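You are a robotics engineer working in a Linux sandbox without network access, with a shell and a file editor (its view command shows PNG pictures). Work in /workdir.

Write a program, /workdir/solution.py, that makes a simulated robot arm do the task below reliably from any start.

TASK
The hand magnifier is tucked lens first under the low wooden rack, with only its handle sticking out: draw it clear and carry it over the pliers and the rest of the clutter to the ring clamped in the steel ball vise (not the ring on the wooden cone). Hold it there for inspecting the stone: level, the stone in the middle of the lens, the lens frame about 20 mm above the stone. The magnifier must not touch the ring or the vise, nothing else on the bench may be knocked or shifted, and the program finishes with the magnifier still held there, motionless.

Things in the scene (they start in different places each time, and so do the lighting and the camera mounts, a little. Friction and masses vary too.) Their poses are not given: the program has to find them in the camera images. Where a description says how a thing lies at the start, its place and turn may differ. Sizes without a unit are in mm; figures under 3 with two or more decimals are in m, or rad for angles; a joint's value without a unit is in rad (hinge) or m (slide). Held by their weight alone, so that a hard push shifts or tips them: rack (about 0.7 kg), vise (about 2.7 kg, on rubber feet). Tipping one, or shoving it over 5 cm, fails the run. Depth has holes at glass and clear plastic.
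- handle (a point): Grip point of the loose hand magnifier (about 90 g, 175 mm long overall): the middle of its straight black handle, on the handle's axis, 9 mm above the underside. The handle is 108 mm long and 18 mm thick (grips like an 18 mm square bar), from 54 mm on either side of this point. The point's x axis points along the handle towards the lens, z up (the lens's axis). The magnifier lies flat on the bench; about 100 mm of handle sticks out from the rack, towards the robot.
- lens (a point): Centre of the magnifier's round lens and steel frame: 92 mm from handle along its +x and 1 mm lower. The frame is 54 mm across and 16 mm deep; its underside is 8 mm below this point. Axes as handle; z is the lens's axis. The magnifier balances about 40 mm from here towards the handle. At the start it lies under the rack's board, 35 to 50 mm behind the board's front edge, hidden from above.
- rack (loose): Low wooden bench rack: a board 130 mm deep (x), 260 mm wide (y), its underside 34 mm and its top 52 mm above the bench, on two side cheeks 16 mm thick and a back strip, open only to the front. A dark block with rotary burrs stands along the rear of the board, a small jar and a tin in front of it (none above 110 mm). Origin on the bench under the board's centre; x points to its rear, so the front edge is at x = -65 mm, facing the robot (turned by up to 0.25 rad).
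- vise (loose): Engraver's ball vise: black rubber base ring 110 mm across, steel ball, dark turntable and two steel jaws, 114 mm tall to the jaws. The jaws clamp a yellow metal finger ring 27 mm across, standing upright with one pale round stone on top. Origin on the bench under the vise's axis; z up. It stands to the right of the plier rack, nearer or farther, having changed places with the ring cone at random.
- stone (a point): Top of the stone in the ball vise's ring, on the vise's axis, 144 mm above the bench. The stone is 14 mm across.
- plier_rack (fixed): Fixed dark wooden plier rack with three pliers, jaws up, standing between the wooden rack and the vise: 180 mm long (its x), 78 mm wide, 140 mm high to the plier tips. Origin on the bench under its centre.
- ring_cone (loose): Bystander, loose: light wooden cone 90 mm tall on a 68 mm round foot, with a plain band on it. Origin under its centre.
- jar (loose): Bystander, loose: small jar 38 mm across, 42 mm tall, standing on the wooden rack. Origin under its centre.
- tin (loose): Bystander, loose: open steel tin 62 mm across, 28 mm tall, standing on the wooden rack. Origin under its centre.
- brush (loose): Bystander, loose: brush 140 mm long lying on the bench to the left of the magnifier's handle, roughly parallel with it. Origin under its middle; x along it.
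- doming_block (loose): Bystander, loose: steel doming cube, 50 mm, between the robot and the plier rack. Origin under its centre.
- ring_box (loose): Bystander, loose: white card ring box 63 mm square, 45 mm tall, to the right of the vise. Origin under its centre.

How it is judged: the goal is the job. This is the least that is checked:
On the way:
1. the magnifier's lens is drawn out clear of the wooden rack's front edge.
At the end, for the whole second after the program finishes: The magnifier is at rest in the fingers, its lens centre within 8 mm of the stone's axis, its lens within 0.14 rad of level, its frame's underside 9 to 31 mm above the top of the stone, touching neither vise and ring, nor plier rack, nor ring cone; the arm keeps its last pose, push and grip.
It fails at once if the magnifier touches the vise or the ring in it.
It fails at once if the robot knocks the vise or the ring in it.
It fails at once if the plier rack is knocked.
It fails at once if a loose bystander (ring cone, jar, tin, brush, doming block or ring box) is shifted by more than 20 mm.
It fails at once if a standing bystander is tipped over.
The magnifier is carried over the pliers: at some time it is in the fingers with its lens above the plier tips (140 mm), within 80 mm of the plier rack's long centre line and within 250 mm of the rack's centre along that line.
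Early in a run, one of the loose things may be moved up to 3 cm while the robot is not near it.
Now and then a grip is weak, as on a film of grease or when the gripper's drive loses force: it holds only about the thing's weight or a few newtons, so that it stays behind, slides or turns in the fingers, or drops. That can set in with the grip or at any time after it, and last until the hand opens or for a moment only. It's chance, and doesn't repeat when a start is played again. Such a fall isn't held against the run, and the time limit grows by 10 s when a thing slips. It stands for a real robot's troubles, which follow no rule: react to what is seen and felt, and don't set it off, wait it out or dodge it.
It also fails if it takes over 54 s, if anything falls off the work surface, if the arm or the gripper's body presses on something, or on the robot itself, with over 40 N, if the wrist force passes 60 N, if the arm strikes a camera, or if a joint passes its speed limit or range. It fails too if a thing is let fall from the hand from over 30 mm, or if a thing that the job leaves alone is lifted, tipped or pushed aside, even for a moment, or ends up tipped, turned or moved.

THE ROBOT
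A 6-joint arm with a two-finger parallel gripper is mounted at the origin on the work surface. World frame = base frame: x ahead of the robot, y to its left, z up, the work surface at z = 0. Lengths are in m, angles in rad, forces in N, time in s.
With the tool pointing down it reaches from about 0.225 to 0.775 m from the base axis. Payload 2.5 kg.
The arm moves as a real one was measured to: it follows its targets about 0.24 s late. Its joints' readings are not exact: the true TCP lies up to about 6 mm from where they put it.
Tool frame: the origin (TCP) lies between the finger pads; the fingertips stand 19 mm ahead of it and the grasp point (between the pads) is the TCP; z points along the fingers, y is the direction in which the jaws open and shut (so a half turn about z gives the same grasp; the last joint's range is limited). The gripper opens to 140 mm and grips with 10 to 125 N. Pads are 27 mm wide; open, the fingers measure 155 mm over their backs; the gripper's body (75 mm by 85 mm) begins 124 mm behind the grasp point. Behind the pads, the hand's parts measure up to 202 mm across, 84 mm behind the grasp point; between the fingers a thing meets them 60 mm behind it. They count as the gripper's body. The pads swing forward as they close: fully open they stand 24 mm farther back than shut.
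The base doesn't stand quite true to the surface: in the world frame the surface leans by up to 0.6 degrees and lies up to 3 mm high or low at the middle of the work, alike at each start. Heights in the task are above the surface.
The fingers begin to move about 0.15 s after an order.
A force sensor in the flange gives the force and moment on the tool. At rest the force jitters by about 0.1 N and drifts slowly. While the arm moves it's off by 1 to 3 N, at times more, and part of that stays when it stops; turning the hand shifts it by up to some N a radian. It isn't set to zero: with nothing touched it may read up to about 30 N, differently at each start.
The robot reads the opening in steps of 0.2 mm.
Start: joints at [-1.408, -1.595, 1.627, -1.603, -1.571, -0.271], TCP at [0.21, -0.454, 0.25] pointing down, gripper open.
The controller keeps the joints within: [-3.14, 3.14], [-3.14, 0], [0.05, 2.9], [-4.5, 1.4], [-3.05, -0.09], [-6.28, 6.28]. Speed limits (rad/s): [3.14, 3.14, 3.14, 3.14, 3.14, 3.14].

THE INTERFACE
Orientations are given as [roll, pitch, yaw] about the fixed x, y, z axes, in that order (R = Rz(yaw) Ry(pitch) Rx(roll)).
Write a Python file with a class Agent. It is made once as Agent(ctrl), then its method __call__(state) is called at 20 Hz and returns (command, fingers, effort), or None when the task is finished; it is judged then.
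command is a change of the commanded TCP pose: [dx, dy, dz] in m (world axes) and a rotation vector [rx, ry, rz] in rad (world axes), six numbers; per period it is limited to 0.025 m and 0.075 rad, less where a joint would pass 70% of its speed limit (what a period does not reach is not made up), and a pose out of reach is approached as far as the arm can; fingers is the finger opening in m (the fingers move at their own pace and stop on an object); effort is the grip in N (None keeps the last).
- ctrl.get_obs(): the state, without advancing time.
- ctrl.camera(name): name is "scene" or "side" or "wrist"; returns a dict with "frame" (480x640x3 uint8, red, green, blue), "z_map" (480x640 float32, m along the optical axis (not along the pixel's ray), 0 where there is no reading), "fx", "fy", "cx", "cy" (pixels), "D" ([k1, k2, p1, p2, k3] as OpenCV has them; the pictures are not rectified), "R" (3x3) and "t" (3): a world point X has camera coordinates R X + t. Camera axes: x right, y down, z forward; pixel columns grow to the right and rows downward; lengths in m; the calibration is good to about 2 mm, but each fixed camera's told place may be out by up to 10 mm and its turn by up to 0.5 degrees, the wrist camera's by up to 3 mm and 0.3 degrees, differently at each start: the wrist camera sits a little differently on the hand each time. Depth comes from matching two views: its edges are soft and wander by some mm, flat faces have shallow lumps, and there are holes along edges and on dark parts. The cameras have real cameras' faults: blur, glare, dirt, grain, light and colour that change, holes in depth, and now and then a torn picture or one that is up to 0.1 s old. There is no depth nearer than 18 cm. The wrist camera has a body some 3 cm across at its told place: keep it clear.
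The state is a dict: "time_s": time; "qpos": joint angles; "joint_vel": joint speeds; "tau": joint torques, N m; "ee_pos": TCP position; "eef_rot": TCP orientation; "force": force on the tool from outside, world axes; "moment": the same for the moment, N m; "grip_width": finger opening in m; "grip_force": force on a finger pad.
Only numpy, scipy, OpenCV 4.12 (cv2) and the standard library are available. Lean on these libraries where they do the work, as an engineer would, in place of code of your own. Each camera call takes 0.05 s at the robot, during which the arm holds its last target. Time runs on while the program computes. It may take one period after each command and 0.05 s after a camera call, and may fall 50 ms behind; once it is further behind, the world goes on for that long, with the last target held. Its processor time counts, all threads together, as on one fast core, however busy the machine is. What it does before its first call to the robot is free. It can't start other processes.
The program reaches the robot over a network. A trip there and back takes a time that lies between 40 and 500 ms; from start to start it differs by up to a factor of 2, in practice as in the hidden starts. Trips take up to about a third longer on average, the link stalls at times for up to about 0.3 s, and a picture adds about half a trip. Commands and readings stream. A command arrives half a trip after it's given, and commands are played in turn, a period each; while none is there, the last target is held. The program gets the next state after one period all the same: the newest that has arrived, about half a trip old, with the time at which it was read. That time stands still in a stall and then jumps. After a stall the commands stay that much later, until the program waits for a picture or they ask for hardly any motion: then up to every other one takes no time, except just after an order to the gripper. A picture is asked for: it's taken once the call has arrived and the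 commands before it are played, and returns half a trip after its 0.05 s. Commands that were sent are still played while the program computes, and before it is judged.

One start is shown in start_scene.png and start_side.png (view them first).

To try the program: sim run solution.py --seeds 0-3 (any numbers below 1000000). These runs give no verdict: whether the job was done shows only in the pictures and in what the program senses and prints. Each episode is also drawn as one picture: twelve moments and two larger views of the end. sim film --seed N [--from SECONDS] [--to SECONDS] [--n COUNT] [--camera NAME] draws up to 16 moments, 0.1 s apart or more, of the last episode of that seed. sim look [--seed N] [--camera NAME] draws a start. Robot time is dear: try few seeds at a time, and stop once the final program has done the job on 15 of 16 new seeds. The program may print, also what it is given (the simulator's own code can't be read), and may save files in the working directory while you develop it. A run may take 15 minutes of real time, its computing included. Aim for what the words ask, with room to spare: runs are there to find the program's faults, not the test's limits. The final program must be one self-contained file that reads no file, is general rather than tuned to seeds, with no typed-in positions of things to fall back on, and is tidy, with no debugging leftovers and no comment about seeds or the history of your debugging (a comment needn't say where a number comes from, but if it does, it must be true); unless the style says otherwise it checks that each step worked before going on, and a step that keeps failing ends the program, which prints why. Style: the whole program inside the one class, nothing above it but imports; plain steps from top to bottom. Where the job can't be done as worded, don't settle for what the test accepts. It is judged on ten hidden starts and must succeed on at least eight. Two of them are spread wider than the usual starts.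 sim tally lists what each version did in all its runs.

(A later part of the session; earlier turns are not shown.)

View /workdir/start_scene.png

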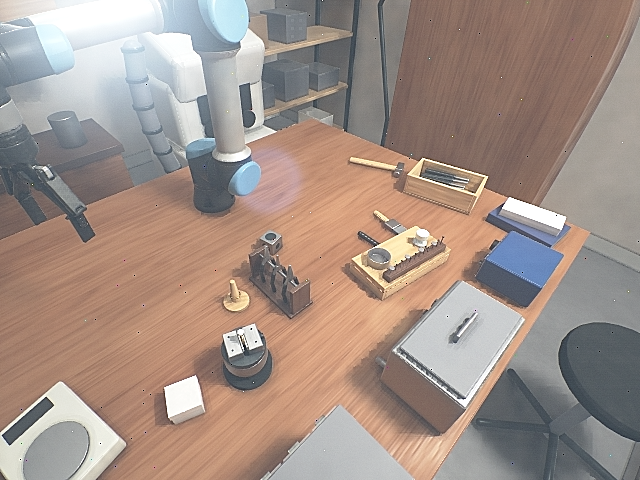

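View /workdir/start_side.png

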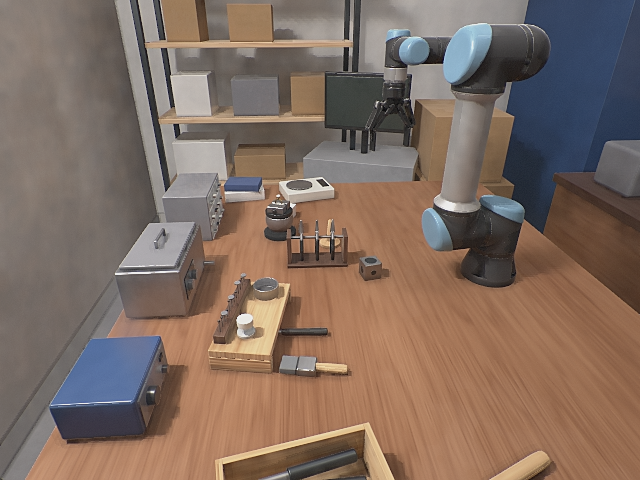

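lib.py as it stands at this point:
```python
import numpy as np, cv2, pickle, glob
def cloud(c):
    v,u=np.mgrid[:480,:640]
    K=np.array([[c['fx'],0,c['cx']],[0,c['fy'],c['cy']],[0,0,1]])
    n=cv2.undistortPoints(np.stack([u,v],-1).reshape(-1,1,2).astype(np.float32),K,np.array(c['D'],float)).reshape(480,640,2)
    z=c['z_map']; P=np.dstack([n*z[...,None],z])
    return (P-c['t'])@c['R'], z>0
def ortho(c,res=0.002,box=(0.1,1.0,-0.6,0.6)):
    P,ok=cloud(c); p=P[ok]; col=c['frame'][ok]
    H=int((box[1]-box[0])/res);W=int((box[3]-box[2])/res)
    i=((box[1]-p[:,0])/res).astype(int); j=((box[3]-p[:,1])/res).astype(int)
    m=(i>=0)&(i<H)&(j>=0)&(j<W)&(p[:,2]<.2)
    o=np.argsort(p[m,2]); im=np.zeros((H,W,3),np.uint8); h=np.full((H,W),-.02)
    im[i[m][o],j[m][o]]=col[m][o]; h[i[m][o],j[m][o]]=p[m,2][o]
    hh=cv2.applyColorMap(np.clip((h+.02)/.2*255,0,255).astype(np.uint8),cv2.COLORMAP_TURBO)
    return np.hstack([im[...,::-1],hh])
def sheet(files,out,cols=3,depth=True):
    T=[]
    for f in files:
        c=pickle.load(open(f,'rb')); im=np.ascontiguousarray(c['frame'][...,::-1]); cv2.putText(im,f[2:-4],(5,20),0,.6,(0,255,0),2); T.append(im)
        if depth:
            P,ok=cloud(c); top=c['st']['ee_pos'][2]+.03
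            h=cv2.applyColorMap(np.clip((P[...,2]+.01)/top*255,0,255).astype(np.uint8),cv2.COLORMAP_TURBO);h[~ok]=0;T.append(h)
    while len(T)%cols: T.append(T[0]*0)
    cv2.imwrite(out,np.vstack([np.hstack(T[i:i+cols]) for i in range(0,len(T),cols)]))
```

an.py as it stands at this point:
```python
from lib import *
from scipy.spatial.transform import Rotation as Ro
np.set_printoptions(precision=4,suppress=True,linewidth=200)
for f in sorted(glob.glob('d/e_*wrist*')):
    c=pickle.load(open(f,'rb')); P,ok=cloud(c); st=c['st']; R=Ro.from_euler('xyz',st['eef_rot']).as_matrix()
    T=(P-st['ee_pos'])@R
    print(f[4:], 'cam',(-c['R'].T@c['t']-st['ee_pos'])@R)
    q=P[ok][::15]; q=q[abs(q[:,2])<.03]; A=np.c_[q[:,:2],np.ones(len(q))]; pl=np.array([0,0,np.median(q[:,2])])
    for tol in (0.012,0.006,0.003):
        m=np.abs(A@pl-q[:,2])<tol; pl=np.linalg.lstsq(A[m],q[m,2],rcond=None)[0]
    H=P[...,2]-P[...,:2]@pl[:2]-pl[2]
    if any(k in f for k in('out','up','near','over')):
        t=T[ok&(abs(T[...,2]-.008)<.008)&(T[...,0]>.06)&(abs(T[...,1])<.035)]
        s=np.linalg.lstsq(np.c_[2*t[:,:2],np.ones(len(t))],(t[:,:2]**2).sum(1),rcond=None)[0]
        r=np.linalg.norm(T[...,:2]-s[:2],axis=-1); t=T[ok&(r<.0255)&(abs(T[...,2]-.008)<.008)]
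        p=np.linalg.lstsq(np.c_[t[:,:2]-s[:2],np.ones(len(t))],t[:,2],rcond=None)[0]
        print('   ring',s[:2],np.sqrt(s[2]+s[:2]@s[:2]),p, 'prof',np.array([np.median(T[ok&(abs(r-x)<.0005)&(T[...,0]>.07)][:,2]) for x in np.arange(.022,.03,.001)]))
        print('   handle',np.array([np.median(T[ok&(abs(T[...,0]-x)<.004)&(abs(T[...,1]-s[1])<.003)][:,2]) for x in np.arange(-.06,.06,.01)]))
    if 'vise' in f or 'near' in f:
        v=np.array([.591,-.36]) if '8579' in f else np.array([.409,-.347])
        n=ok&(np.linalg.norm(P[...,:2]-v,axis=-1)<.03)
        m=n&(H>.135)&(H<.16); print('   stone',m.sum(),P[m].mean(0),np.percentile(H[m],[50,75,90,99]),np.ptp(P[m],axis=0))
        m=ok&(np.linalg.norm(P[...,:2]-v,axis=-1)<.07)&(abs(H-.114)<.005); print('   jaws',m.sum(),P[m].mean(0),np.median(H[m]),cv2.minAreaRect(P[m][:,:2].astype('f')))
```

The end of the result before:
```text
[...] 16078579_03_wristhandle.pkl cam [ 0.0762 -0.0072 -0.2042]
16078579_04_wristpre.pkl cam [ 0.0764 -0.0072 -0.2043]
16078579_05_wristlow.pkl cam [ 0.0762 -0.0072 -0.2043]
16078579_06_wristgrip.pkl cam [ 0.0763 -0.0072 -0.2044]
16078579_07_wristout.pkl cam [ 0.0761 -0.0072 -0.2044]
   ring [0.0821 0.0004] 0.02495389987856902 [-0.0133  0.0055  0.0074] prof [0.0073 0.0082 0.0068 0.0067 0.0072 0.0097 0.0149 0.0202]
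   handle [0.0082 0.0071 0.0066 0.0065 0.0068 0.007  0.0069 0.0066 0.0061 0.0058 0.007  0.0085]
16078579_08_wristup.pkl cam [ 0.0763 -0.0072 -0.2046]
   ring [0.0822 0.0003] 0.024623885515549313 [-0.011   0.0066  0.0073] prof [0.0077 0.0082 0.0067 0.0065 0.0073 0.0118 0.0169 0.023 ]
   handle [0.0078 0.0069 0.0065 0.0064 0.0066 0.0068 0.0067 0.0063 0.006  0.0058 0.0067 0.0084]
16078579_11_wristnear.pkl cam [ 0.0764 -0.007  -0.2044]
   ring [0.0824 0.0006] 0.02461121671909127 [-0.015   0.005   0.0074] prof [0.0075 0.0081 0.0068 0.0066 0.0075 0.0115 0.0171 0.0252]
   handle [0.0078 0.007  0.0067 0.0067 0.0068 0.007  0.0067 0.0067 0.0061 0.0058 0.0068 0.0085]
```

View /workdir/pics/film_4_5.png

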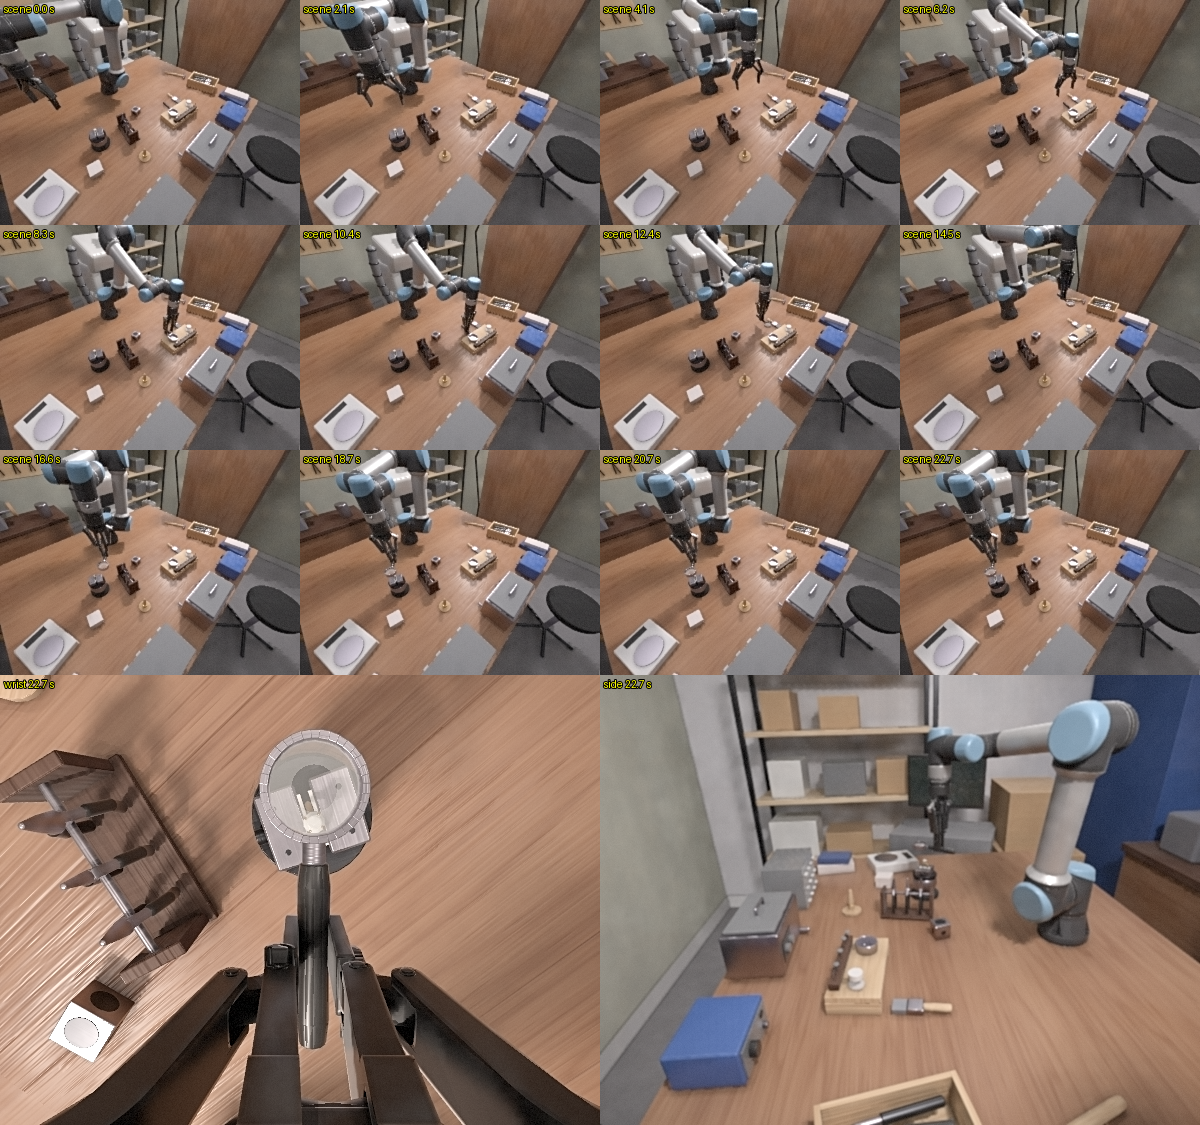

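```bash
cd /workdir; sed -i 's/axis=-1)<.03)$/axis=-1)<.055)/' an.py; python3 an.py 2>&1 | grep -v -e 'handle ' 
```

```text
/workdir/an.py:22: RuntimeWarning: Mean of empty slice.
  m=n&(H>.135)&(H<.16); print('   stone',m.sum(),P[m].mean(0),np.percentile(H[m],[50,75,90,99]),np.ptp(P[m],axis=0))
numpy/_core/_methods.py:136: RuntimeWarning: invalid value encountered in divide
  ret = um.true_divide(
16078579_02_wristvise.pkl cam [ 0.0764 -0.0074 -0.2044]
   stone 294 [ 0.5983 -0.3568  0.1475] [0.143  0.1438 0.1443 0.1451] [0.0132 0.0124 0.0109]
   jaws 6311 [ 0.5985 -0.3573  0.1193] 0.11396453998645761 ((0.5975189805030823, -0.35603728890419006), (0.07147885859012604, 0.05625101923942566), 84.48149871826172)
16078579_03_wristhandle.pkl cam [ 0.0762 -0.0072 -0.2042]
16078579_04_wristpre.pkl cam [ 0.0764 -0.0072 -0.2043]
16078579_05_wristlow.pkl cam [ 0.0762 -0.0072 -0.2043]
16078579_06_wristgrip.pkl cam [ 0.0763 -0.0072 -0.2044]
16078579_07_wristout.pkl cam [ 0.0761 -0.0072 -0.2044]
   ring [0.0821 0.0004] 0.02495389987856902 [-0.0133  0.0055  0.0074] prof [0.0073 0.0082 0.0068 0.0067 0.0072 0.0097 0.0149 0.0202]
16078579_08_wristup.pkl cam [ 0.0763 -0.0072 -0.2046]
   ring [0.0822 0.0003] 0.024623885515549313 [-0.011   0.0066  0.0073] prof [0.0077 0.0082 0.0067 0.0065 0.0073 0.0118 0.0169 0.023 ]
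16078579_11_wristnear.pkl cam [ 0.0764 -0.007  -0.2044]
   ring [0.0824 0.0006] 0.02461121671909127 [-0.015   0.005   0.0074] prof [0.0075 0.0081 0.0068 0.0066 0.0075 0.0115 0.0171 0.0252]
Traceback (most recent call last):
  File "/workdir/an.py", line 22, in <module>
    m=n&(H>.135)&(H<.16); print('   stone',m.sum(),P[m].mean(0),np.percentile(H[m],[50,75,90,99]),np.ptp(P[m],axis=0))
                                                                ~~~~~~~~~~~~~^^^^^^^^^^^^^^^^^^^^
IndexError: index -1 is out of bounds for axis 0 with size 0
```

```bash
cd /workdir; cat > an2.py <<'E'
from lib import *
np.set_printoptions(precision=4,suppress=True,linewidth=200)
T=[]
for f in sorted(glob.glob('d/e_*wristvise*')+glob.glob('d/e_*wristnear*')):
    c=pickle.load(open(f,'rb')); P,ok=cloud(c)
    q=P[ok][::15]; q=q[abs(q[:,2])<.03]; A=np.c_[q[:,:2],np.ones(len(q))]; pl=np.array([0,0,np.median(q[:,2])])
    for tol in (0.012,0.006,0.003):
        m=np.abs(A@pl-q[:,2])<tol; pl=np.linalg.lstsq(A[m],q[m,2],rcond=None)[0]
    H=P[...,2]-P[...,:2]@pl[:2]-pl[2]
    v=np.array([.591,-.36]) if '8579' in f else np.array([.409,-.347])
    n=ok&(np.linalg.norm(P[...,:2]-v,axis=-1)<.07)
    print(f,pl,np.histogram(H[n],np.arange(.09,.16,.005))[0])
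    for lo,hi in((.125,.15),(.11,.118)):
        m=n&(H>lo)&(H<hi); print(m.sum(),np.median(P[m],0),np.median(H[m]))
    h=cv2.applyColorMap(np.clip((H-.07)/.08*255,0,255).astype(np.uint8),cv2.COLORMAP_TURBO);h[~ok]=0
    T.append(np.vstack([c['frame'][:240,220:520,::-1],h[:240,220:520]]))
cv2.imwrite('a.png',cv2.resize(np.hstack(T),None,fx=1.5,fy=1.5))
E
python3 an2.py
```

View /workdir/a.png

```text
d/e_16078579_02_wristvise.pkl [ 0.0117 -0.0045 -0.0032] [2800  381  309  427 5490  747   65   63   48   53  236    5    0    0]
405 [ 0.5982 -0.3568  0.147 ] 0.14158031757370113
6204 [ 0.599  -0.3609  0.1194] 0.11397862206003945
d/e_16078579_11_wristnear.pkl [ 0.0094 -0.009  -0.0089] [0 0 0 0 0 0 0 0 0 0 0 0 0 0]
0 [nan nan nan] nan
0 [nan nan nan] nan
numpy/_core/fromnumeric.py:3860: RuntimeWarning: Mean of empty slice.
  return _methods._mean(a, axis=axis, dtype=dtype,
numpy/_core/_methods.py:136: RuntimeWarning: invalid value encountered in divide
  ret = um.true_divide(
numpy/_core/_methods.py:144: RuntimeWarning: invalid value encountered in scalar divide
  ret = ret.dtype.type(ret / rcount)
```

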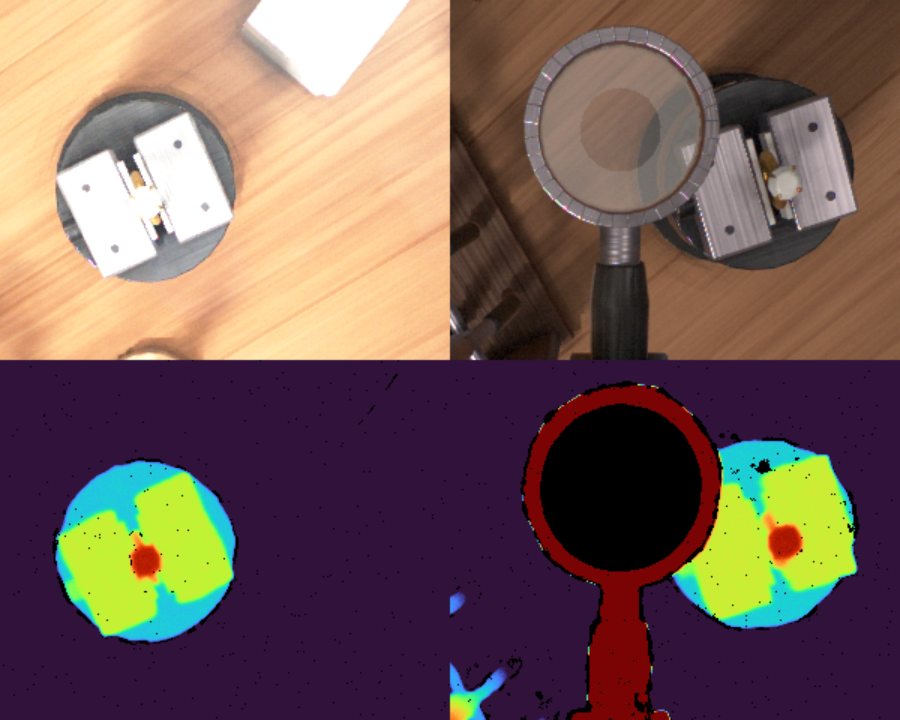

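```bash
cd /workdir; cat > solution.py <<'E'
import cv2
import numpy as np
from scipy import ndimage
from scipy.spatial.transform import Rotation


class Agent:
    """Draws the magnifier from under the rack and holds it over the stone in the vise.

    The steps are generators that yield one motion command per control period.
    Lengths are in m. Places along the magnifier count from the middle of its handle
    towards the lens. The tool's x axis points at the lens, so the wrist camera sees it.
    """

    PERIOD = 0.05
    UP = np.array([0.0, 0.0, 1.0])

    TAIL_AT, LENS_AT = -0.054, 0.092
    FRAME_RADIUS, GLASS_RADIUS, FRAME_HALF_DEPTH = 0.027, 0.0225, 0.008
    AXIS_HEIGHT = 0.009                 # of the handle lying on the bench
    JAW_HEIGHT, STONE_HEIGHT = 0.114, 0.144
    GAP = 0.020                         # wanted between the stone and the lens frame

    GRIP_PLACES = np.arange(0.044, 0.004, -0.004)   # nearest to the balance point first
    GRIP_RISE = 0.014                   # of the TCP above the handle's axis
    OPENING, FIRM, LIGHT = 0.042, 60.0, 10.0
    HOVER = 0.062                       # of the TCP above the grip, for looking
    DRAW_CLEARANCE = 0.035              # between the drawn lens frame and the rack
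    TRAVEL_HEIGHT = 0.255

    class Stop(Exception):
        """A step keeps failing: the program ends."""

    class Slipped(Exception):
        """The magnifier has moved in the fingers or left them."""

    def __init__(self, ctrl):
        self.ctrl = ctrl
        self.state = ctrl.get_obs()
        self.pos, self.rot = self.tool_pose()       # as commanded
        self.fingers, self.effort = self.state["grip_width"], self.FIRM
        self.rays = {}
        self.vise = self.rack = self.pliers = None
        self.rack_yaw = self.pliers_yaw = None
        self.rest = None                            # free place in front of the rack
        self.gripped = self.held = None             # lens in the tool frame: first, latest
        self.steps = self.job()

    def __call__(self, state):
        self.state = state
        try:
            return next(self.steps), self.fingers, self.effort
        except self.Stop as why:
            print(f"Stopped: {why}.")
        except StopIteration:
            pass
        return None

    # ------------------------------------------------------------------ the job

    def job(self):
        self.survey_bench()
        yield from self.go_to_rack()
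        for _ in range(4):
            magnifier = yield from self.draw_clear()
            try:
                yield from self.pick_up(magnifier)
                yield from self.carry_over_pliers()
                stone, level = yield from self.locate_stone()
                yield from self.hold_over(stone, level)
                return
            except self.Slipped as why:
                print(f"Gripping again: {why}.")
                yield from self.recover()
        raise self.Stop("the magnifier keeps slipping")

    # ---------------------------------------------------------------- its steps

    def survey_bench(self):
        """Find the vise and the two racks roughly, by their footprints and heights."""
        cell = 0.005
        x, y = np.meshgrid(np.arange(0, 1, cell), np.arange(-0.9, 0.9, cell), indexing="ij")
        in_reach = (np.hypot(x, y) > 0.25) & (np.hypot(x, y) < 0.84)
        for camera in ("scene", "scene", "side"):
            view = self.look(camera)
            index = np.rint((view["points"][view["valid"], :2] - [x[0, 0], y[0, 0]]) / cell)
            inside = ((index >= 0) & (index < x.shape)).all(axis=1)
            heights = np.zeros(x.shape, np.float32)
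            np.maximum.at(heights, tuple(index[inside].astype(int).T),
                          view["height"][view["valid"]][inside])
            heights = ndimage.grey_closing(heights, 3)

            yaws = np.linspace(-0.6, 0.6, 13)
            vise_fit, vise, _ = self.match_footprint(
                heights, cell, (0.085, 0.085), (0.088, 0.15), [0.0], in_reach)
            rack_fit, rack, self.rack_yaw = self.match_footprint(
                heights, cell, (0.13, 0.26), (0.042, 0.085), yaws, in_reach & (y > y[vise] + 0.2))
            between = in_reach & (y > y[vise] + 0.06) & (y < y[rack] - 0.15)
            pliers_fit, pliers, self.pliers_yaw = self.match_footprint(
                heights, cell, (0.18, 0.05), (0.06, 0.15), yaws,
                between & (np.hypot(x - x[vise], y - y[vise]) > 0.09))
            if vise_fit > 0.45 and rack_fit > 0.35 and pliers_fit > 0.25:
                self.vise, self.rack, self.pliers = (
                    np.array([x[at], y[at], 0.0]) for at in (vise, rack, pliers))
                return
        raise self.Stop("the vise and the two racks were not all found")

    def go_to_rack(self):
        """Bring the wrist camera over the bench in front of the rack."""
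        rot = self.pointing_down(self.rack_yaw)
        front = self.rack + rot.apply([-0.14, 0, 0])
        yield from self.move(front + 0.19 * self.UP, rot, 0.45, settle=False,
                             via=[self.pliers + self.TRAVEL_HEIGHT * self.UP])
        yield from self.move(front + 0.14 * self.UP, rot)

    def draw_clear(self):
        """Pull the magnifier along its handle until it is seen lying clear of the rack."""
        for _ in range(5):
            magnifier = yield from self.hover_over_handle()
            if magnifier["clearance"] > self.DRAW_CLEARANCE / 2:
                self.rest = self.rest or magnifier
                return magnifier
            if (yield from self.grip(magnifier)):
                pull = (magnifier["clearance"] - self.DRAW_CLEARANCE) * magnifier["axis"]
                raised = self.pos + 0.003 * self.UP
                yield from self.move(self.pos + pull, self.rot, 0.12, guarded=True,
                                     via=[raised, raised + pull])
            yield from self.release()
        raise self.Stop("the magnifier does not come out from under the rack")

    def hover_over_handle(self):
        """Move above the grip until a fresh picture agrees with where the hand is."""
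        for _ in range(6):
            view = self.look("wrist")
            magnifier = self.find_whole_magnifier(view) or self.find_tucked_handle(view)
            if magnifier is None:
                why = "the magnifier's handle was not found"
                yield from self.move(self.pos + 0.03 * self.UP, self.rot)
                continue
            if not self.plan_grip(view, magnifier):
                why = "there is no room for the fingers at the magnifier's handle"
                continue
            above = magnifier["grip"] - magnifier["rot"].apply([0, 0, self.HOVER])
            if np.linalg.norm(above - self.pos) < 0.012:
                return magnifier
            why = "the pictures of the magnifier do not agree"
            self.fingers = self.OPENING
            yield from self.move(above, magnifier["rot"], 0.25,
                                 via=[np.r_[above[:2], max(above[2], self.pos[2])]])
        raise self.Stop(why)

    def grip(self, magnifier):
        """Go down round the handle and close; tell whether it is between the pads."""
        if self.fingers != self.OPENING:
            yield from self.set_fingers(self.OPENING)
        grip, rot = magnifier["grip"], magnifier["rot"]
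        if not (yield from self.move(grip, rot, 0.12, guarded=True,
                                     via=[grip - rot.apply([0, 0, 0.045])])):
            return False
        self.effort = self.FIRM
        yield from self.set_fingers(0.0)
        return 0.011 < self.state["grip_width"] < 0.024 and self.state["grip_force"] > self.LIGHT

    def release(self):
        yield from self.set_fingers(self.OPENING)
        yield from self.move(self.pos - self.rot.apply([0, 0, self.HOVER]), self.rot)

    def pick_up(self, magnifier):
        """Grip close to the balance point, try the hold just off the bench, then lift."""
        self.gripped = self.held = None
        if not (yield from self.grip(magnifier)):
            raise self.Slipped("the fingers did not close firmly on the handle")
        self.check_hold()
        yield from self.move(self.pos + 0.02 * self.UP, self.rot, holding=True)
        self.check_hold()
        yield from self.move(np.r_[self.pos[:2], self.carry_height()], self.rot, holding=True)
        self.check_hold()

    def carry_over_pliers(self):
        rot = self.pointing_down(self.pliers_yaw)
        over_pliers = self.pliers - rot.apply(self.held["centre"])
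        yield from self.move(self.stone_viewpoint(0.075), rot, 0.4, holding=True,
                             via=[np.r_[over_pliers[:2], self.carry_height()]])

    def locate_stone(self):
        """Look past the lens at the stone; return its top and the bench's normal."""
        for aside in (0.075, 0.11, -0.075):
            if np.linalg.norm(self.stone_viewpoint(aside) - self.pos) > 0.01:
                yield from self.move(self.stone_viewpoint(aside), self.rot, holding=True)
            seen = []
            for _ in range(3):
                view = self.check_hold()
                stone = self.find_stone(view)
                if stone is None:
                    continue
                for earlier in seen:
                    if np.linalg.norm(stone - earlier) < 0.002:
                        return (stone + earlier) / 2, view["level"]
                seen.append(stone)
        raise self.Stop("the stone in the vise was not found")

    def hold_over(self, stone, level):
        """Level the lens, lower it over the stone and see that it has stayed there."""
        goal = stone + (self.GAP + self.FRAME_HALF_DEPTH) * level
        for _ in range(3):
            rot = Rotation.align_vectors(level, self.rot.apply(self.held["normal"]))[0] * self.rot
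            pos = goal - rot.apply(self.held["centre"])
            yield from self.move(pos, rot, 0.2, holding=True,
                                 via=[np.r_[pos[:2], (pos[2] + self.pos[2]) / 2]])
            self.check_hold()
            pos, rot = self.tool_pose()
            error = pos + rot.apply(self.held["centre"]) - goal
            tilt = np.linalg.norm(rot.apply(self.held["normal"]) - level)
            if np.linalg.norm(error) < 0.0025 and tilt < 0.05:
                print(f"Holding the lens {1000 * np.hypot(*error[:2]):.1f} mm off the stone's axis, "
                      f"{1000 * (self.GAP + error[2]):.1f} mm above it, {tilt:.3f} rad off level.")
                return
        raise self.Slipped("the lens does not stay over the stone")

    def check_hold(self):
        """See that the lens still sits in the hand as it was gripped; return the picture."""
        for _ in range(3):
            view = self.look("wrist")
            lens = self.find_held_lens(view)
            if lens is None:
                continue
            self.gripped, self.held = self.gripped or lens, lens
            if (np.linalg.norm(lens["centre"] - self.gripped["centre"]) < 0.005
                    and np.linalg.norm(lens["normal"] - self.gripped["normal"]) < 0.1):
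                return view
        raise self.Slipped("the lens is no longer where it was in the hand")

    # ------------------------------------------------------------- after a slip

    def recover(self):
        """End with the hand open and the magnifier lying in the wrist camera's view."""
        if self.held is None:
            yield from self.release()
            return
        try:
            yield from self.lay_down()
        except self.Slipped:
            yield from self.search_bench()

    def lay_down(self):
        """Put the magnifier back in front of the rack. If its lens hangs, the lens lands
        first and the hand swings down about it, so that the bench turns it level."""
        rot, axis = self.rest["rot"], self.rest["axis"]
        if np.linalg.norm((self.pos - self.rest["grip"])[:2]) > 0.02:
            height = self.carry_height()
            yield from self.move(np.r_[self.pos[:2], height], self.rot, holding=True, settle=False)
            yield from self.move(np.r_[self.rest["grip"][:2], height], rot, holding=True)
        self.feel_handle()
        lens = self.find_held_lens(self.look("wrist")) or self.find_held_lens(self.look("wrist"))
        ahead, _, below = (lens or self.held)["centre"] - [0, 0, self.GRIP_RISE]
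        lever = np.hypot(ahead, below) + self.FRAME_RADIUS
        down = self.rest["lens"] + (self.FRAME_RADIUS - lever) * axis + self.GRIP_RISE * self.UP
        steepest = np.arcsin(np.clip((self.pos[2] - down[2]) / lever, 0, 0.95))
        droop = np.clip(np.arctan2(below, ahead), 0, steepest) if lens else steepest
        arc = [down + lever * (np.sin(a) * self.UP + (1 - np.cos(a)) * axis)
               for a in np.linspace(droop, 0, 8)]
        yield from self.move(arc[0] + 0.015 * self.UP, rot, holding=True)
        self.effort = self.LIGHT
        yield from self.move(down, rot, 0.08, via=arc, guarded=True)
        yield from self.release()

    def search_bench(self):
        """Look for the fallen magnifier: below the hand, back along the way, then around."""
        self.fingers = 0.14
        here = np.r_[self.state["ee_pos"][:2], self.TRAVEL_HEIGHT]
        back = np.r_[self.rest["grip"][:2], self.TRAVEL_HEIGHT]
        around = [here + [dx, dy, 0] for dx, dy in ((-0.1, 0), (0.1, 0), (0, -0.15))]
        yield from self.move(here, self.rot, settle=False)
        for place in [here, (here + back) / 2, *around, back]:
            place[:2] *= np.clip(np.hypot(*place[:2]), 0.28, 0.72) / np.hypot(*place[:2])
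            yield from self.move(place, self.pointing_down(self.pliers_yaw))
            for _ in range(2):
                view = self.look("wrist")
                if self.find_whole_magnifier(view) or self.find_tucked_handle(view):
                    return
        raise self.Stop("the magnifier fell and was not found lying where it can be gripped")

    # ------------------------------------------------------------------- moving

    def tool_pose(self):
        return np.array(self.state["ee_pos"]), Rotation.from_euler("xyz", self.state["eef_rot"])

    @staticmethod
    def pointing_down(yaw):
        return Rotation.from_euler("xyz", [np.pi, 0, yaw])

    def carry_height(self):
        """TCP height at which even a hanging lens would clear the pliers and the stone."""
        hanging = self.GRIP_RISE + self.gripped["centre"][0] + self.FRAME_RADIUS
        return self.STONE_HEIGHT + hanging + 0.02

    def stone_viewpoint(self, aside):
        """TCP position with the wrist camera abreast of the vise, to its left by aside."""
        offset = self.pointing_down(self.pliers_yaw).apply([0.06, aside, 0])
        return self.vise - offset + self.carry_height() * self.UP

    def move(self, pos, rot, speed=0.3, via=(), settle=True, guarded=False, holding=False):
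        """Move smoothly through via to a pose. A guarded move stops on contact and returns
        False; a holding move stops and raises Slipped if the fingers become empty."""
        path = np.array([self.pos, *via, pos])
        along = np.r_[0, np.cumsum(np.linalg.norm(np.diff(path, axis=0), axis=1))]
        start, turn = self.rot, (rot * self.rot.inv()).as_rotvec()
        duration = max(np.pi / 2 * along[-1] / speed, np.sqrt(3.5 * along[-1]),
                       1.4 * np.linalg.norm(turn), 2 * self.PERIOD)
        count = int(np.ceil(duration / self.PERIOD))
        free_force = np.array(self.state["force"])
        for step in range(1, count + 60):
            share = (1 - np.cos(np.pi * min(step / count, 1))) / 2
            point = np.array([np.interp(share * along[-1], along, column) for column in path.T])
            yield self.command(point, Rotation.from_rotvec(share * turn) * start)
            if holding:
                self.feel_handle()
            now_pos, now_rot = self.tool_pose()
            if guarded and np.linalg.norm(self.state["force"] - free_force) > 15:
                while np.linalg.norm(now_pos - self.pos) > 1e-6:
                    yield self.command(now_pos, self.rot)
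                return False
            arrived = (np.linalg.norm(now_pos - pos) < 0.002
                       and (now_rot * rot.inv()).magnitude() < 0.01
                       and np.abs(self.state["joint_vel"]).max() < 0.012)
            if step >= count and (not settle or step >= count + 4 and arrived):
                return True
        raise self.Stop(f"the arm does not reach {np.round(pos, 3)}")

    def command(self, pos, rot):
        """One period's step towards a pose, within the controller's limit."""
        shift, turn = pos - self.pos, (rot * self.rot.inv()).as_rotvec()
        shift *= 0.024 / max(np.linalg.norm(shift), 0.024)
        self.pos, self.rot = self.pos + shift, rot
        return np.r_[shift, turn]

    def set_fingers(self, opening):
        """Order an opening and wait until the fingers stand still."""
        self.fingers = opening
        since, width = self.state["time_s"] + 0.3, self.state["grip_width"]
        for _ in range(50):
            yield np.zeros(6)
            if abs(self.state["grip_width"] - width) > 0.0005:
                since, width = max(since, self.state["time_s"]), self.state["grip_width"]
            elif self.state["time_s"] > since + 0.2:
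                return

    def feel_handle(self):
        if self.state["grip_width"] < 0.006:
            raise self.Slipped("the magnifier fell out of the fingers")

    # ------------------------------------------------------------------- seeing

    def look(self, name):
        """Take a picture; give each pixel its world point and height above the bench."""
        shot = self.ctrl.camera(name)
        depth = shot["z_map"]
        if name not in self.rays:
            matrix = np.array([[shot["fx"], 0, shot["cx"]], [0, shot["fy"], shot["cy"]], [0, 0, 1]])
            pixels = np.indices(depth.shape[::-1], np.float32).T.reshape(-1, 1, 2)
            flat = cv2.undistortPoints(pixels, matrix, np.asarray(shot["D"], float))
            self.rays[name] = np.dstack([flat.reshape(*depth.shape, 2), np.ones_like(depth)])
        to_world = np.float32(shot["R"]).T
        eye, rays = -to_world @ np.float32(shot["t"]), cv2.transform(self.rays[name], to_world)
        points, valid = eye + rays * depth[..., None], depth > 0

        low = points[::4, ::4][valid[::4, ::4]]
        low = low[(np.abs(low[:, 2]) < 0.03) & (np.hypot(low[:, 0], low[:, 1]) < 0.9)]
        bench = np.zeros(3)                         # its z is bench @ (x, y, 1)
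        if len(low) > 100:
            bench[2] = np.median(low[:, 2])
            terms = np.c_[low[:, :2], np.ones(len(low))]
            for tolerance in (0.012, 0.006, 0.003):
                near = np.abs(terms @ bench - low[:, 2]) < tolerance
                bench = np.linalg.lstsq(terms[near], low[near, 2], rcond=None)[0]
        level = np.r_[-bench[:2], 1]
        kernel = np.ones((3, 3), np.uint8)
        step = cv2.dilate(depth, kernel) - cv2.erode(np.where(valid, depth, depth.max()), kernel)
        return {"frame": shot["frame"], "eye": eye, "rays": rays, "points": points, "valid": valid,
                "solid": valid & (step < 0.025 * depth),    # without the smear along edges
                "height": points @ np.float32(level) - np.float32(bench[2]),
                "bench": bench, "level": level / np.linalg.norm(level)}

    @staticmethod
    def regions(mask, least_pixels):
        _, labels, stats, _ = cv2.connectedComponentsWithStats(mask.astype(np.uint8))
        return [labels == i for i in np.flatnonzero(stats[:, cv2.CC_STAT_AREA] > least_pixels) if i]

    @staticmethod
    def principal_axes(points):
        """The points' mean, and their directions from the widest spread to the narrowest."""
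        mean = points.mean(axis=0, dtype=float)
        return mean, np.linalg.svd(points - mean, full_matrices=False)[2]

    @staticmethod
    def match_footprint(heights, cell, size, band, yaws, allowed):
        """Best (fit, cell, yaw) for a rectangle with heights in band and lower surroundings."""
        in_band = np.float32((heights > band[0]) & (heights < band[1]))
        raised = np.float32(heights > 0.7 * band[0])
        span = int((np.hypot(*size) / 2 + 0.05) / cell)
        x, y = np.mgrid[-span:span + 1, -span:span + 1] * cell
        found = []
        for yaw in yaws:
            outside = np.maximum(np.abs(x * np.cos(yaw) + y * np.sin(yaw)) - size[0] / 2,
                                 np.abs(y * np.cos(yaw) - x * np.sin(yaw)) - size[1] / 2)
            body, margin = np.float32(outside < 0), np.float32(np.abs(outside - 0.025) < 0.01)
            fit = allowed * (cv2.filter2D(in_band, -1, body / body.sum())
                             - cv2.filter2D(raised, -1, margin / margin.sum()))
            found.append((fit.max(), np.unravel_index(fit.argmax(), fit.shape), yaw))
        return max(found)

    def find_lenses(self, view):
        """Yield (centre, normal) of each round hole in the depth that has the glass's size."""
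        holes = cv2.morphologyEx(np.uint8(~view["valid"]), cv2.MORPH_OPEN,
                                 cv2.getStructuringElement(cv2.MORPH_ELLIPSE, (13, 13)))
        for outline in cv2.findContours(holes, cv2.RETR_LIST, cv2.CHAIN_APPROX_NONE)[0]:
            if not 400 < cv2.contourArea(outline) < 13000:
                continue
            middle, size, angle = cv2.fitEllipse(outline)
            band = np.zeros_like(holes)
            for scale, value in ((1.13, 1), (1.03, 0)):
                cv2.ellipse(band, (middle, (scale * size[0], scale * size[1]), angle), value, -1)
            rim = top = view["points"][(band > 0) & view["solid"]]
            if len(rim) < 50:
                continue
            for _ in range(4):
                origin, axes = self.principal_axes(top)
                off = np.abs((rim - origin) @ axes[2])
                top = rim[off <= 3 * np.median(off)]
            normal = axes[2] * np.sign(axes[2] @ (view["eye"] - origin))
            rays = view["rays"][outline[:, 0, 1], outline[:, 0, 0]]
            edge = view["eye"] + rays * ((origin - view["eye"]) @ normal / (rays @ normal))[:, None]
            edge = (edge - origin) @ axes[:2].T
            centre = np.array(cv2.fitEllipse(np.float32(1000 * edge))[0]) / 1000
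            radii = np.linalg.norm(edge - centre, axis=1)
            if abs(radii.mean() - self.GLASS_RADIUS) < 0.003 and radii.std() < 0.0015:
                yield origin + centre @ axes[:2] - self.FRAME_HALF_DEPTH * normal, normal

    def find_held_lens(self, view):
        """The lens's centre and normal in the tool frame, if it is seen at the hand."""
        pos, rot = self.tool_pose()
        for centre, normal in self.find_lenses(view):
            if np.linalg.norm(centre - pos) < 0.12:
                return {"centre": rot.inv().apply(centre - pos), "normal": rot.inv().apply(normal)}
        return None

    def find_whole_magnifier(self, view):
        """The magnifier in the open: a lens, and a straight bar leaving it in its plane."""
        for centre, normal in self.find_lenses(view):
            offsets = view["points"][view["solid"] & ~self.hand_pixels(view)] - centre
            rise, distance = offsets @ normal, np.linalg.norm(offsets, axis=1)
            bar = offsets[(np.abs(rise - 0.009) < 0.007) & (distance > 0.035) & (distance < 0.14)]
            if len(bar) < 100 or normal[2] < 0.8:
                continue
            bar -= np.outer(bar @ normal, normal)
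            distance = np.linalg.norm(bar, axis=1)
            leaving = (bar / distance[:, None])[distance < 0.05][::5]
            if len(leaving) == 0:
                continue
            on_line = bar @ leaving.T > np.sqrt(distance ** 2 - 0.011 ** 2)[:, None]
            axis = bar[on_line[:, on_line.sum(axis=0).argmax()]].mean(axis=0)
            if np.linalg.norm(axis) > 0.055:
                return {"lens": centre, "axis": axis / np.linalg.norm(axis), "normal": normal}
        return None

    def find_tucked_handle(self, view):
        """The magnifier with its lens hidden: the darkest handle-sized bar at the rack."""
        inwards = np.array([np.cos(self.rack_yaw), np.sin(self.rack_yaw)])
        red = view["frame"][..., 0]
        darkest, found = np.median(red[view["valid"]]), None
        for region in self.regions(view["solid"] & (np.abs(view["height"] - 0.017) < 0.007), 300):
            points, axis = view["points"][region][:, :2], inwards
            for _ in range(2):
                tail = np.percentile(points @ axis, 0.3)
                bar = points[points @ axis < tail + 0.095]
                mean, (axis, across) = self.principal_axes(bar)
                axis = axis * np.sign(axis @ inwards)
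            width = np.ptp(np.percentile(bar @ across, [2, 98]))
            if (0.011 < width < 0.023 and np.ptp(bar @ axis) > 0.05 and axis @ inwards > 0.6
                    and np.linalg.norm(mean - self.rack[:2]) < 0.28
                    and np.median(red[region]) < darkest):
                darkest = np.median(red[region])
                lens = mean + (tail - mean @ axis - self.TAIL_AT + self.LENS_AT) * axis
                found = {"lens": np.r_[lens, view["bench"] @ [*lens, 1] + self.AXIS_HEIGHT],
                         "axis": np.r_[axis, view["bench"][:2] @ axis], "normal": view["level"]}
        return found

    def hand_pixels(self, view):
        pos, rot = self.tool_pose()
        local = (view["points"] - np.float32(pos)) @ np.float32(rot.as_matrix())
        return (np.abs(local[..., 0]) < 0.03) & (local[..., 2] < 0.027)

    def plan_grip(self, view, magnifier):
        """Add to magnifier its clearance from the rack and the best grip with room for
        the hand; tell whether there is one."""
        lens, axis, normal = magnifier["lens"], magnifier["axis"], magnifier["normal"]
        bench_z = view["bench"] @ [*lens[:2], 1]
        if lens[2] - bench_z < 0.013 and normal @ view["level"] > np.cos(0.08):
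            normal, lens[2] = view["level"], bench_z + self.AXIS_HEIGHT
        rot = Rotation.align_vectors([-normal, axis], [[0, 0, 1], [1, 0, 0]], [np.inf, 1])[0]
        things = view["points"][view["solid"] & (view["height"] > 0.007) & ~self.hand_pixels(view)]
        ahead, aside, below = rot.inv().apply(things - lens).T
        aside, above = np.abs(aside), -below

        in_rack = np.abs(self.pointing_down(self.rack_yaw).apply(things - self.rack, inverse=True))
        board = ahead[(in_rack[:, 0] < 0.12) & (in_rack[:, 1] < 0.16) & (ahead > -0.12)
                      & (aside < self.FRAME_RADIUS) & (np.abs(above - 0.04) < 0.012)]
        edge = np.sort(board)[20] if len(board) > 100 else np.inf
        magnifier.update(rot=rot, axis=rot.apply([1, 0, 0]), clearance=edge - self.FRAME_RADIUS)

        # The half-open hand's half sizes with a margin, by height above the handle's axis.
        half_length = np.interp(above, [0.05, 0.07, 0.12, 0.13], [0.024, 0.028, 0.028, 0.05])
        half_width = np.interp(above, [0.03, 0.05, 0.09], [0.034, 0.055, 0.08])
        itself = (aside < 0.014) & (above < 0.018) | (np.hypot(ahead, aside) < 0.032) & (above < 0.018)
        in_the_way = (above > -0.007) & (aside < half_width) & ~itself
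        for place in self.GRIP_PLACES - self.LENS_AT:
            if np.count_nonzero(in_the_way & (np.abs(ahead - place) < half_length)) < 15:
                magnifier["grip"] = lens + rot.apply([place, 0, -self.GRIP_RISE])
                return True
        return False

    def find_stone(self, view):
        """Top of the stone: a small knob of its height with the vise's jaws around it."""
        xy, height = view["points"][..., :2], view["height"]
        near = view["valid"] & (np.hypot(*(xy - np.float32(self.vise[:2])).T).T < 0.11)
        for region in self.regions(near & (np.abs(height - self.STONE_HEIGHT) < 0.009), 60):
            centre = xy[region].mean(axis=0, dtype=float)
            around = height[near][np.abs(np.linalg.norm(xy[near] - centre, axis=1) - 0.02) < 0.005]
            spread = np.sqrt(np.linalg.eigvalsh(np.cov(xy[region].T)))
            if (0.0023 < spread[0] and spread[1] < 0.005 and len(around) > 200
                    and np.mean(np.abs(around - self.JAW_HEIGHT) < 0.007) > 0.5):
                return np.r_[centre, view["bench"] @ [*centre, 1] + self.STONE_HEIGHT]
        return None
E
cat > wrap.py <<'E'

import pickle
Base=Agent
np.set_printoptions(precision=4,suppress=True,linewidth=200)
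class Agent(Base):
    def __init__(s,ctrl):
        Base.__init__(s,ctrl); s.tag='%05d'%(abs(s.state['force'][0])*1e6%1e5); s.n=0; s.last=(0,0); s.shots=[]; s.phase=''
        print('tag',s.tag); cam=ctrl.camera
        class C:
            def camera(_,n):
                c=cam(n); s.shots.append((dict(c,st=s.state),'%02d_%s_%s'%(s.n,n,s.phase))); s.n+=1; return c
        s.ctrl=C(); s.stone=None
    def p(s,*a): print('%.2f'%s.state['time_s'],*a)
    def __call__(s,st):
        r=Base.__call__(s,st)
        if s.fingers==0 and s.phase not in('grip',) and (abs(st['grip_width']-s.last[0])>.001 or abs(st['grip_force']-s.last[1])>8):
            s.last=(st['grip_width'],st['grip_force']); s.p('   w/f',np.array(s.last))
        if r is None:
            for c,n in s.shots: pickle.dump(dict(c,stone=s.stone),open('/workdir/d/r_%s_%s.pkl'%(s.tag,n),'wb'))
        return s.inject(r)
    def inject(s,r): return r
    def match_footprint(s,*a):
        r=Base.match_footprint(*a); print('  fit %.2f (%.3f %.3f) %.1f'%(r[0],r[1][0]*.005,r[1][1]*.005-.9,r[2]),end=';'); return r
    def plan_grip(s,v,m):
        r=Base.plan_grip(s,v,m); s.p('  mag',m['lens'],m['axis'],'clr %.3f'%m['clearance'],r and round((m['grip']-m['lens'])@m['axis']+.092,3)); return r
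    def find_held_lens(s,v):
        r=Base.find_held_lens(s,v); s.p('  held',r and (r['centre'],r['normal'][:2]),s.phase); return r
    def find_stone(s,v):
        r=s.stone=Base.find_stone(s,v); s.p('  stone',r); return r
    def move(s,*a,**k):
        r=yield from Base.move(s,*a,**k)
        if not r: s.p('CONTACT',s.phase,s.pos)
        return r
def _w(n):
    def f(s,*a):
        o=s.phase; s.phase=n; s.t0=s.state['time_s']
        if n in('lay_down','search_bench'): s.p(n)
        try: return (yield from getattr(Base,n)(s,*a))
        finally: s.phase=o
    setattr(Agent,n,f)
for _n in 'draw_clear grip pick_up carry_over_pliers locate_stone hold_over lay_down search_bench'.split(): _w(_n)
E
rm d/e_*; cat solution.py wrap.py > dev.py; sim run dev.py --seeds 0-3
```

```text
seed 0: ran (18.99 s, 0.57 s of it while the program computed)
  peaks (forces smoothed over 0.04 s; joint_speed as a share of its limit): {'wrist_N': 7.78, 'joint_speed': 0.34}
  printed:
    tag 45279
      fit 0.90 (0.595 -0.365) 0.0;  fit 0.86 (0.640 0.140) -0.2;  fit 0.81 (0.460 -0.165) 0.0;4.18   mag [0.6324 0.1728 0.0147] [ 0.9837 -0.179   0.015 ] clr -0.077 0.016
    5.72   mag [0.6334 0.1738 0.0144] [ 0.9856 -0.1684  0.0152] clr -0.077 0.016
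    7.92    w/f [ 0.0144 60.9102]
    11.68   mag [0.5199 0.1934 0.013 ] [-0.9862  0.1651 -0.015 ] clr inf 0.044
    16.79   mag [0.5247 0.1908 0.0126] [-0.9859  0.1663 -0.017 ] clr -0.147 False
    16.79   mag [0.5248 0.1908 0.0126] [-0.9856  0.1682 -0.0175] clr -0.147 False
    16.79   mag [0.5248 0.1908 0.0126] [-0.9859  0.1664 -0.0172] clr -0.147 False
    16.79   mag [0.5248 0.1908 0.0126] [-0.9856  0.1682 -0.0175] clr -0.147 False
    16.79   mag [0.5248 0.1908 0.0126] [-0.9861  0.1652 -0.0174] clr -0.147 False
    Stopped: there is no room for the fingers at the magnifier's handle.
seed 1: ran (18.72 s, 0.46 s of it while the program computed)
  peaks (forces smoothed over 0.04 s; joint_speed as a share of its limit): {'wrist_N': 6.37, 'joint_speed': 0.36}
  printed:
    tag 81898
      fit 0.86 (0.540 -0.165) 0.0;  fit 0.84 (0.595 0.370) 0.2;  fit 0.63 (0.475 0.015) 0.2;4.59   mag [0.5694 0.3742 0.0138] [0.9759 0.2178 0.0151] clr -0.070 0.024
    5.97   mag [0.5701 0.3741 0.0135] [0.9762 0.2165 0.0151] clr -0.070 0.024
    8.05    w/f [ 0.0144 60.9788]
    11.66   mag [0.4636 0.3529 0.0121] [-0.9766 -0.2147 -0.0144] clr inf 0.044
    16.73   mag [0.4692 0.3476 0.0118] [-0.9769 -0.2129 -0.0179] clr -0.147 False
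    16.73   mag [0.4692 0.3476 0.0118] [-0.9765 -0.2149 -0.0179] clr -0.147 False
    16.73   mag [0.4692 0.3476 0.0118] [-0.9766 -0.2142 -0.0181] clr -0.147 False
    16.73   mag [0.4692 0.3476 0.0118] [-0.9767 -0.2139 -0.0177] clr -0.147 False
    16.73   mag [0.4692 0.3476 0.0118] [-0.9766 -0.2145 -0.0179] clr -0.147 False
    Stopped: there is no room for the fingers at the magnifier's handle.
seed 2: ran (18.8 s, 0.62 s of it while the program computed)
  peaks (forces smoothed over 0.04 s; joint_speed as a share of its limit): {'wrist_N': 11.32, 'joint_speed': 0.34}
  printed:
    tag 27803
      fit 0.86 (0.530 -0.410) 0.0;  fit 0.88 (0.575 0.150) -0.2;  fit 0.73 (0.440 -0.140) 0.2;4.08   mag [0.5636 0.1633 0.0128] [ 0.9548 -0.2967  0.0161] clr -0.075 0.016
    5.67   mag [0.5652 0.1632 0.0124] [ 0.9535 -0.3011  0.0159] clr -0.076 0.016
    7.80    w/f [ 0.0144 60.6794]
    11.50   mag [0.4553 0.1978 0.0112] [-0.9536  0.3008 -0.0158] clr inf 0.044
    16.61   mag [0.461  0.1955 0.0107] [-0.9537  0.3004 -0.0159] clr -0.147 False
    16.61   mag [0.4609 0.1954 0.0107] [-0.9536  0.3007 -0.0159] clr -0.147 False
    16.61   mag [0.4609 0.1955 0.0106] [-0.9538  0.3    -0.0157] clr -0.147 False
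    16.61   mag [0.461  0.1955 0.0106] [-0.9541  0.299  -0.0159] clr -0.147 False
    16.61   mag [0.4609 0.1955 0.0107] [-0.954   0.2994 -0.0159] clr -0.147 False
    Stopped: there is no room for the fingers at the magnifier's handle.
seed 3: ran (18.6 s, 0.58 s of it while the program computed)
  peaks (forces smoothed over 0.04 s; joint_speed as a share of its limit): {'wrist_N': 6.3, 'joint_speed': 0.35}
  printed:
    tag 55182
      fit 0.80 (0.495 -0.255) 0.0;  fit 0.89 (0.635 0.235) 0.0;  fit 0.70 (0.485 -0.025) 0.0;4.28   mag [0.6114 0.2321 0.0131] [ 0.9994 -0.0318  0.0147] clr -0.067 0.024
    5.73   mag [0.611  0.2316 0.0131] [ 0.9994 -0.0325  0.0147] clr -0.067 0.024
    7.81    w/f [ 0.0144 60.8671]
    11.51   mag [0.507  0.2357 0.0118] [-0.9995  0.0288 -0.0144] clr inf 0.044
    16.58   mag [0.5089 0.2332 0.0114] [-0.9995  0.0269 -0.0177] clr -0.147 False
    16.58   mag [0.5089 0.2332 0.0114] [-0.9995  0.0272 -0.0178] clr -0.147 False
    16.58   mag [0.5089 0.2332 0.0114] [-0.9995  0.0271 -0.0179] clr -0.147 False
    16.58   mag [0.5089 0.2332 0.0114] [-0.9995  0.0276 -0.0179] clr -0.147 False
    16.58   mag [0.5089 0.2332 0.0114] [-0.9995  0.0265 -0.0177] clr -0.147 False
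    Stopped: there is no room for the fingers at the magnifier's handle.
seed 0 drawn, picture: /workdir/pics/film_8_0.png
seed 1 drawn, picture: /workdir/pics/film_8_1.png
seed 2 drawn, picture: /workdir/pics/film_8_2.png
seed 3 drawn, picture: /workdir/pics/film_8_3.png
4 run
```

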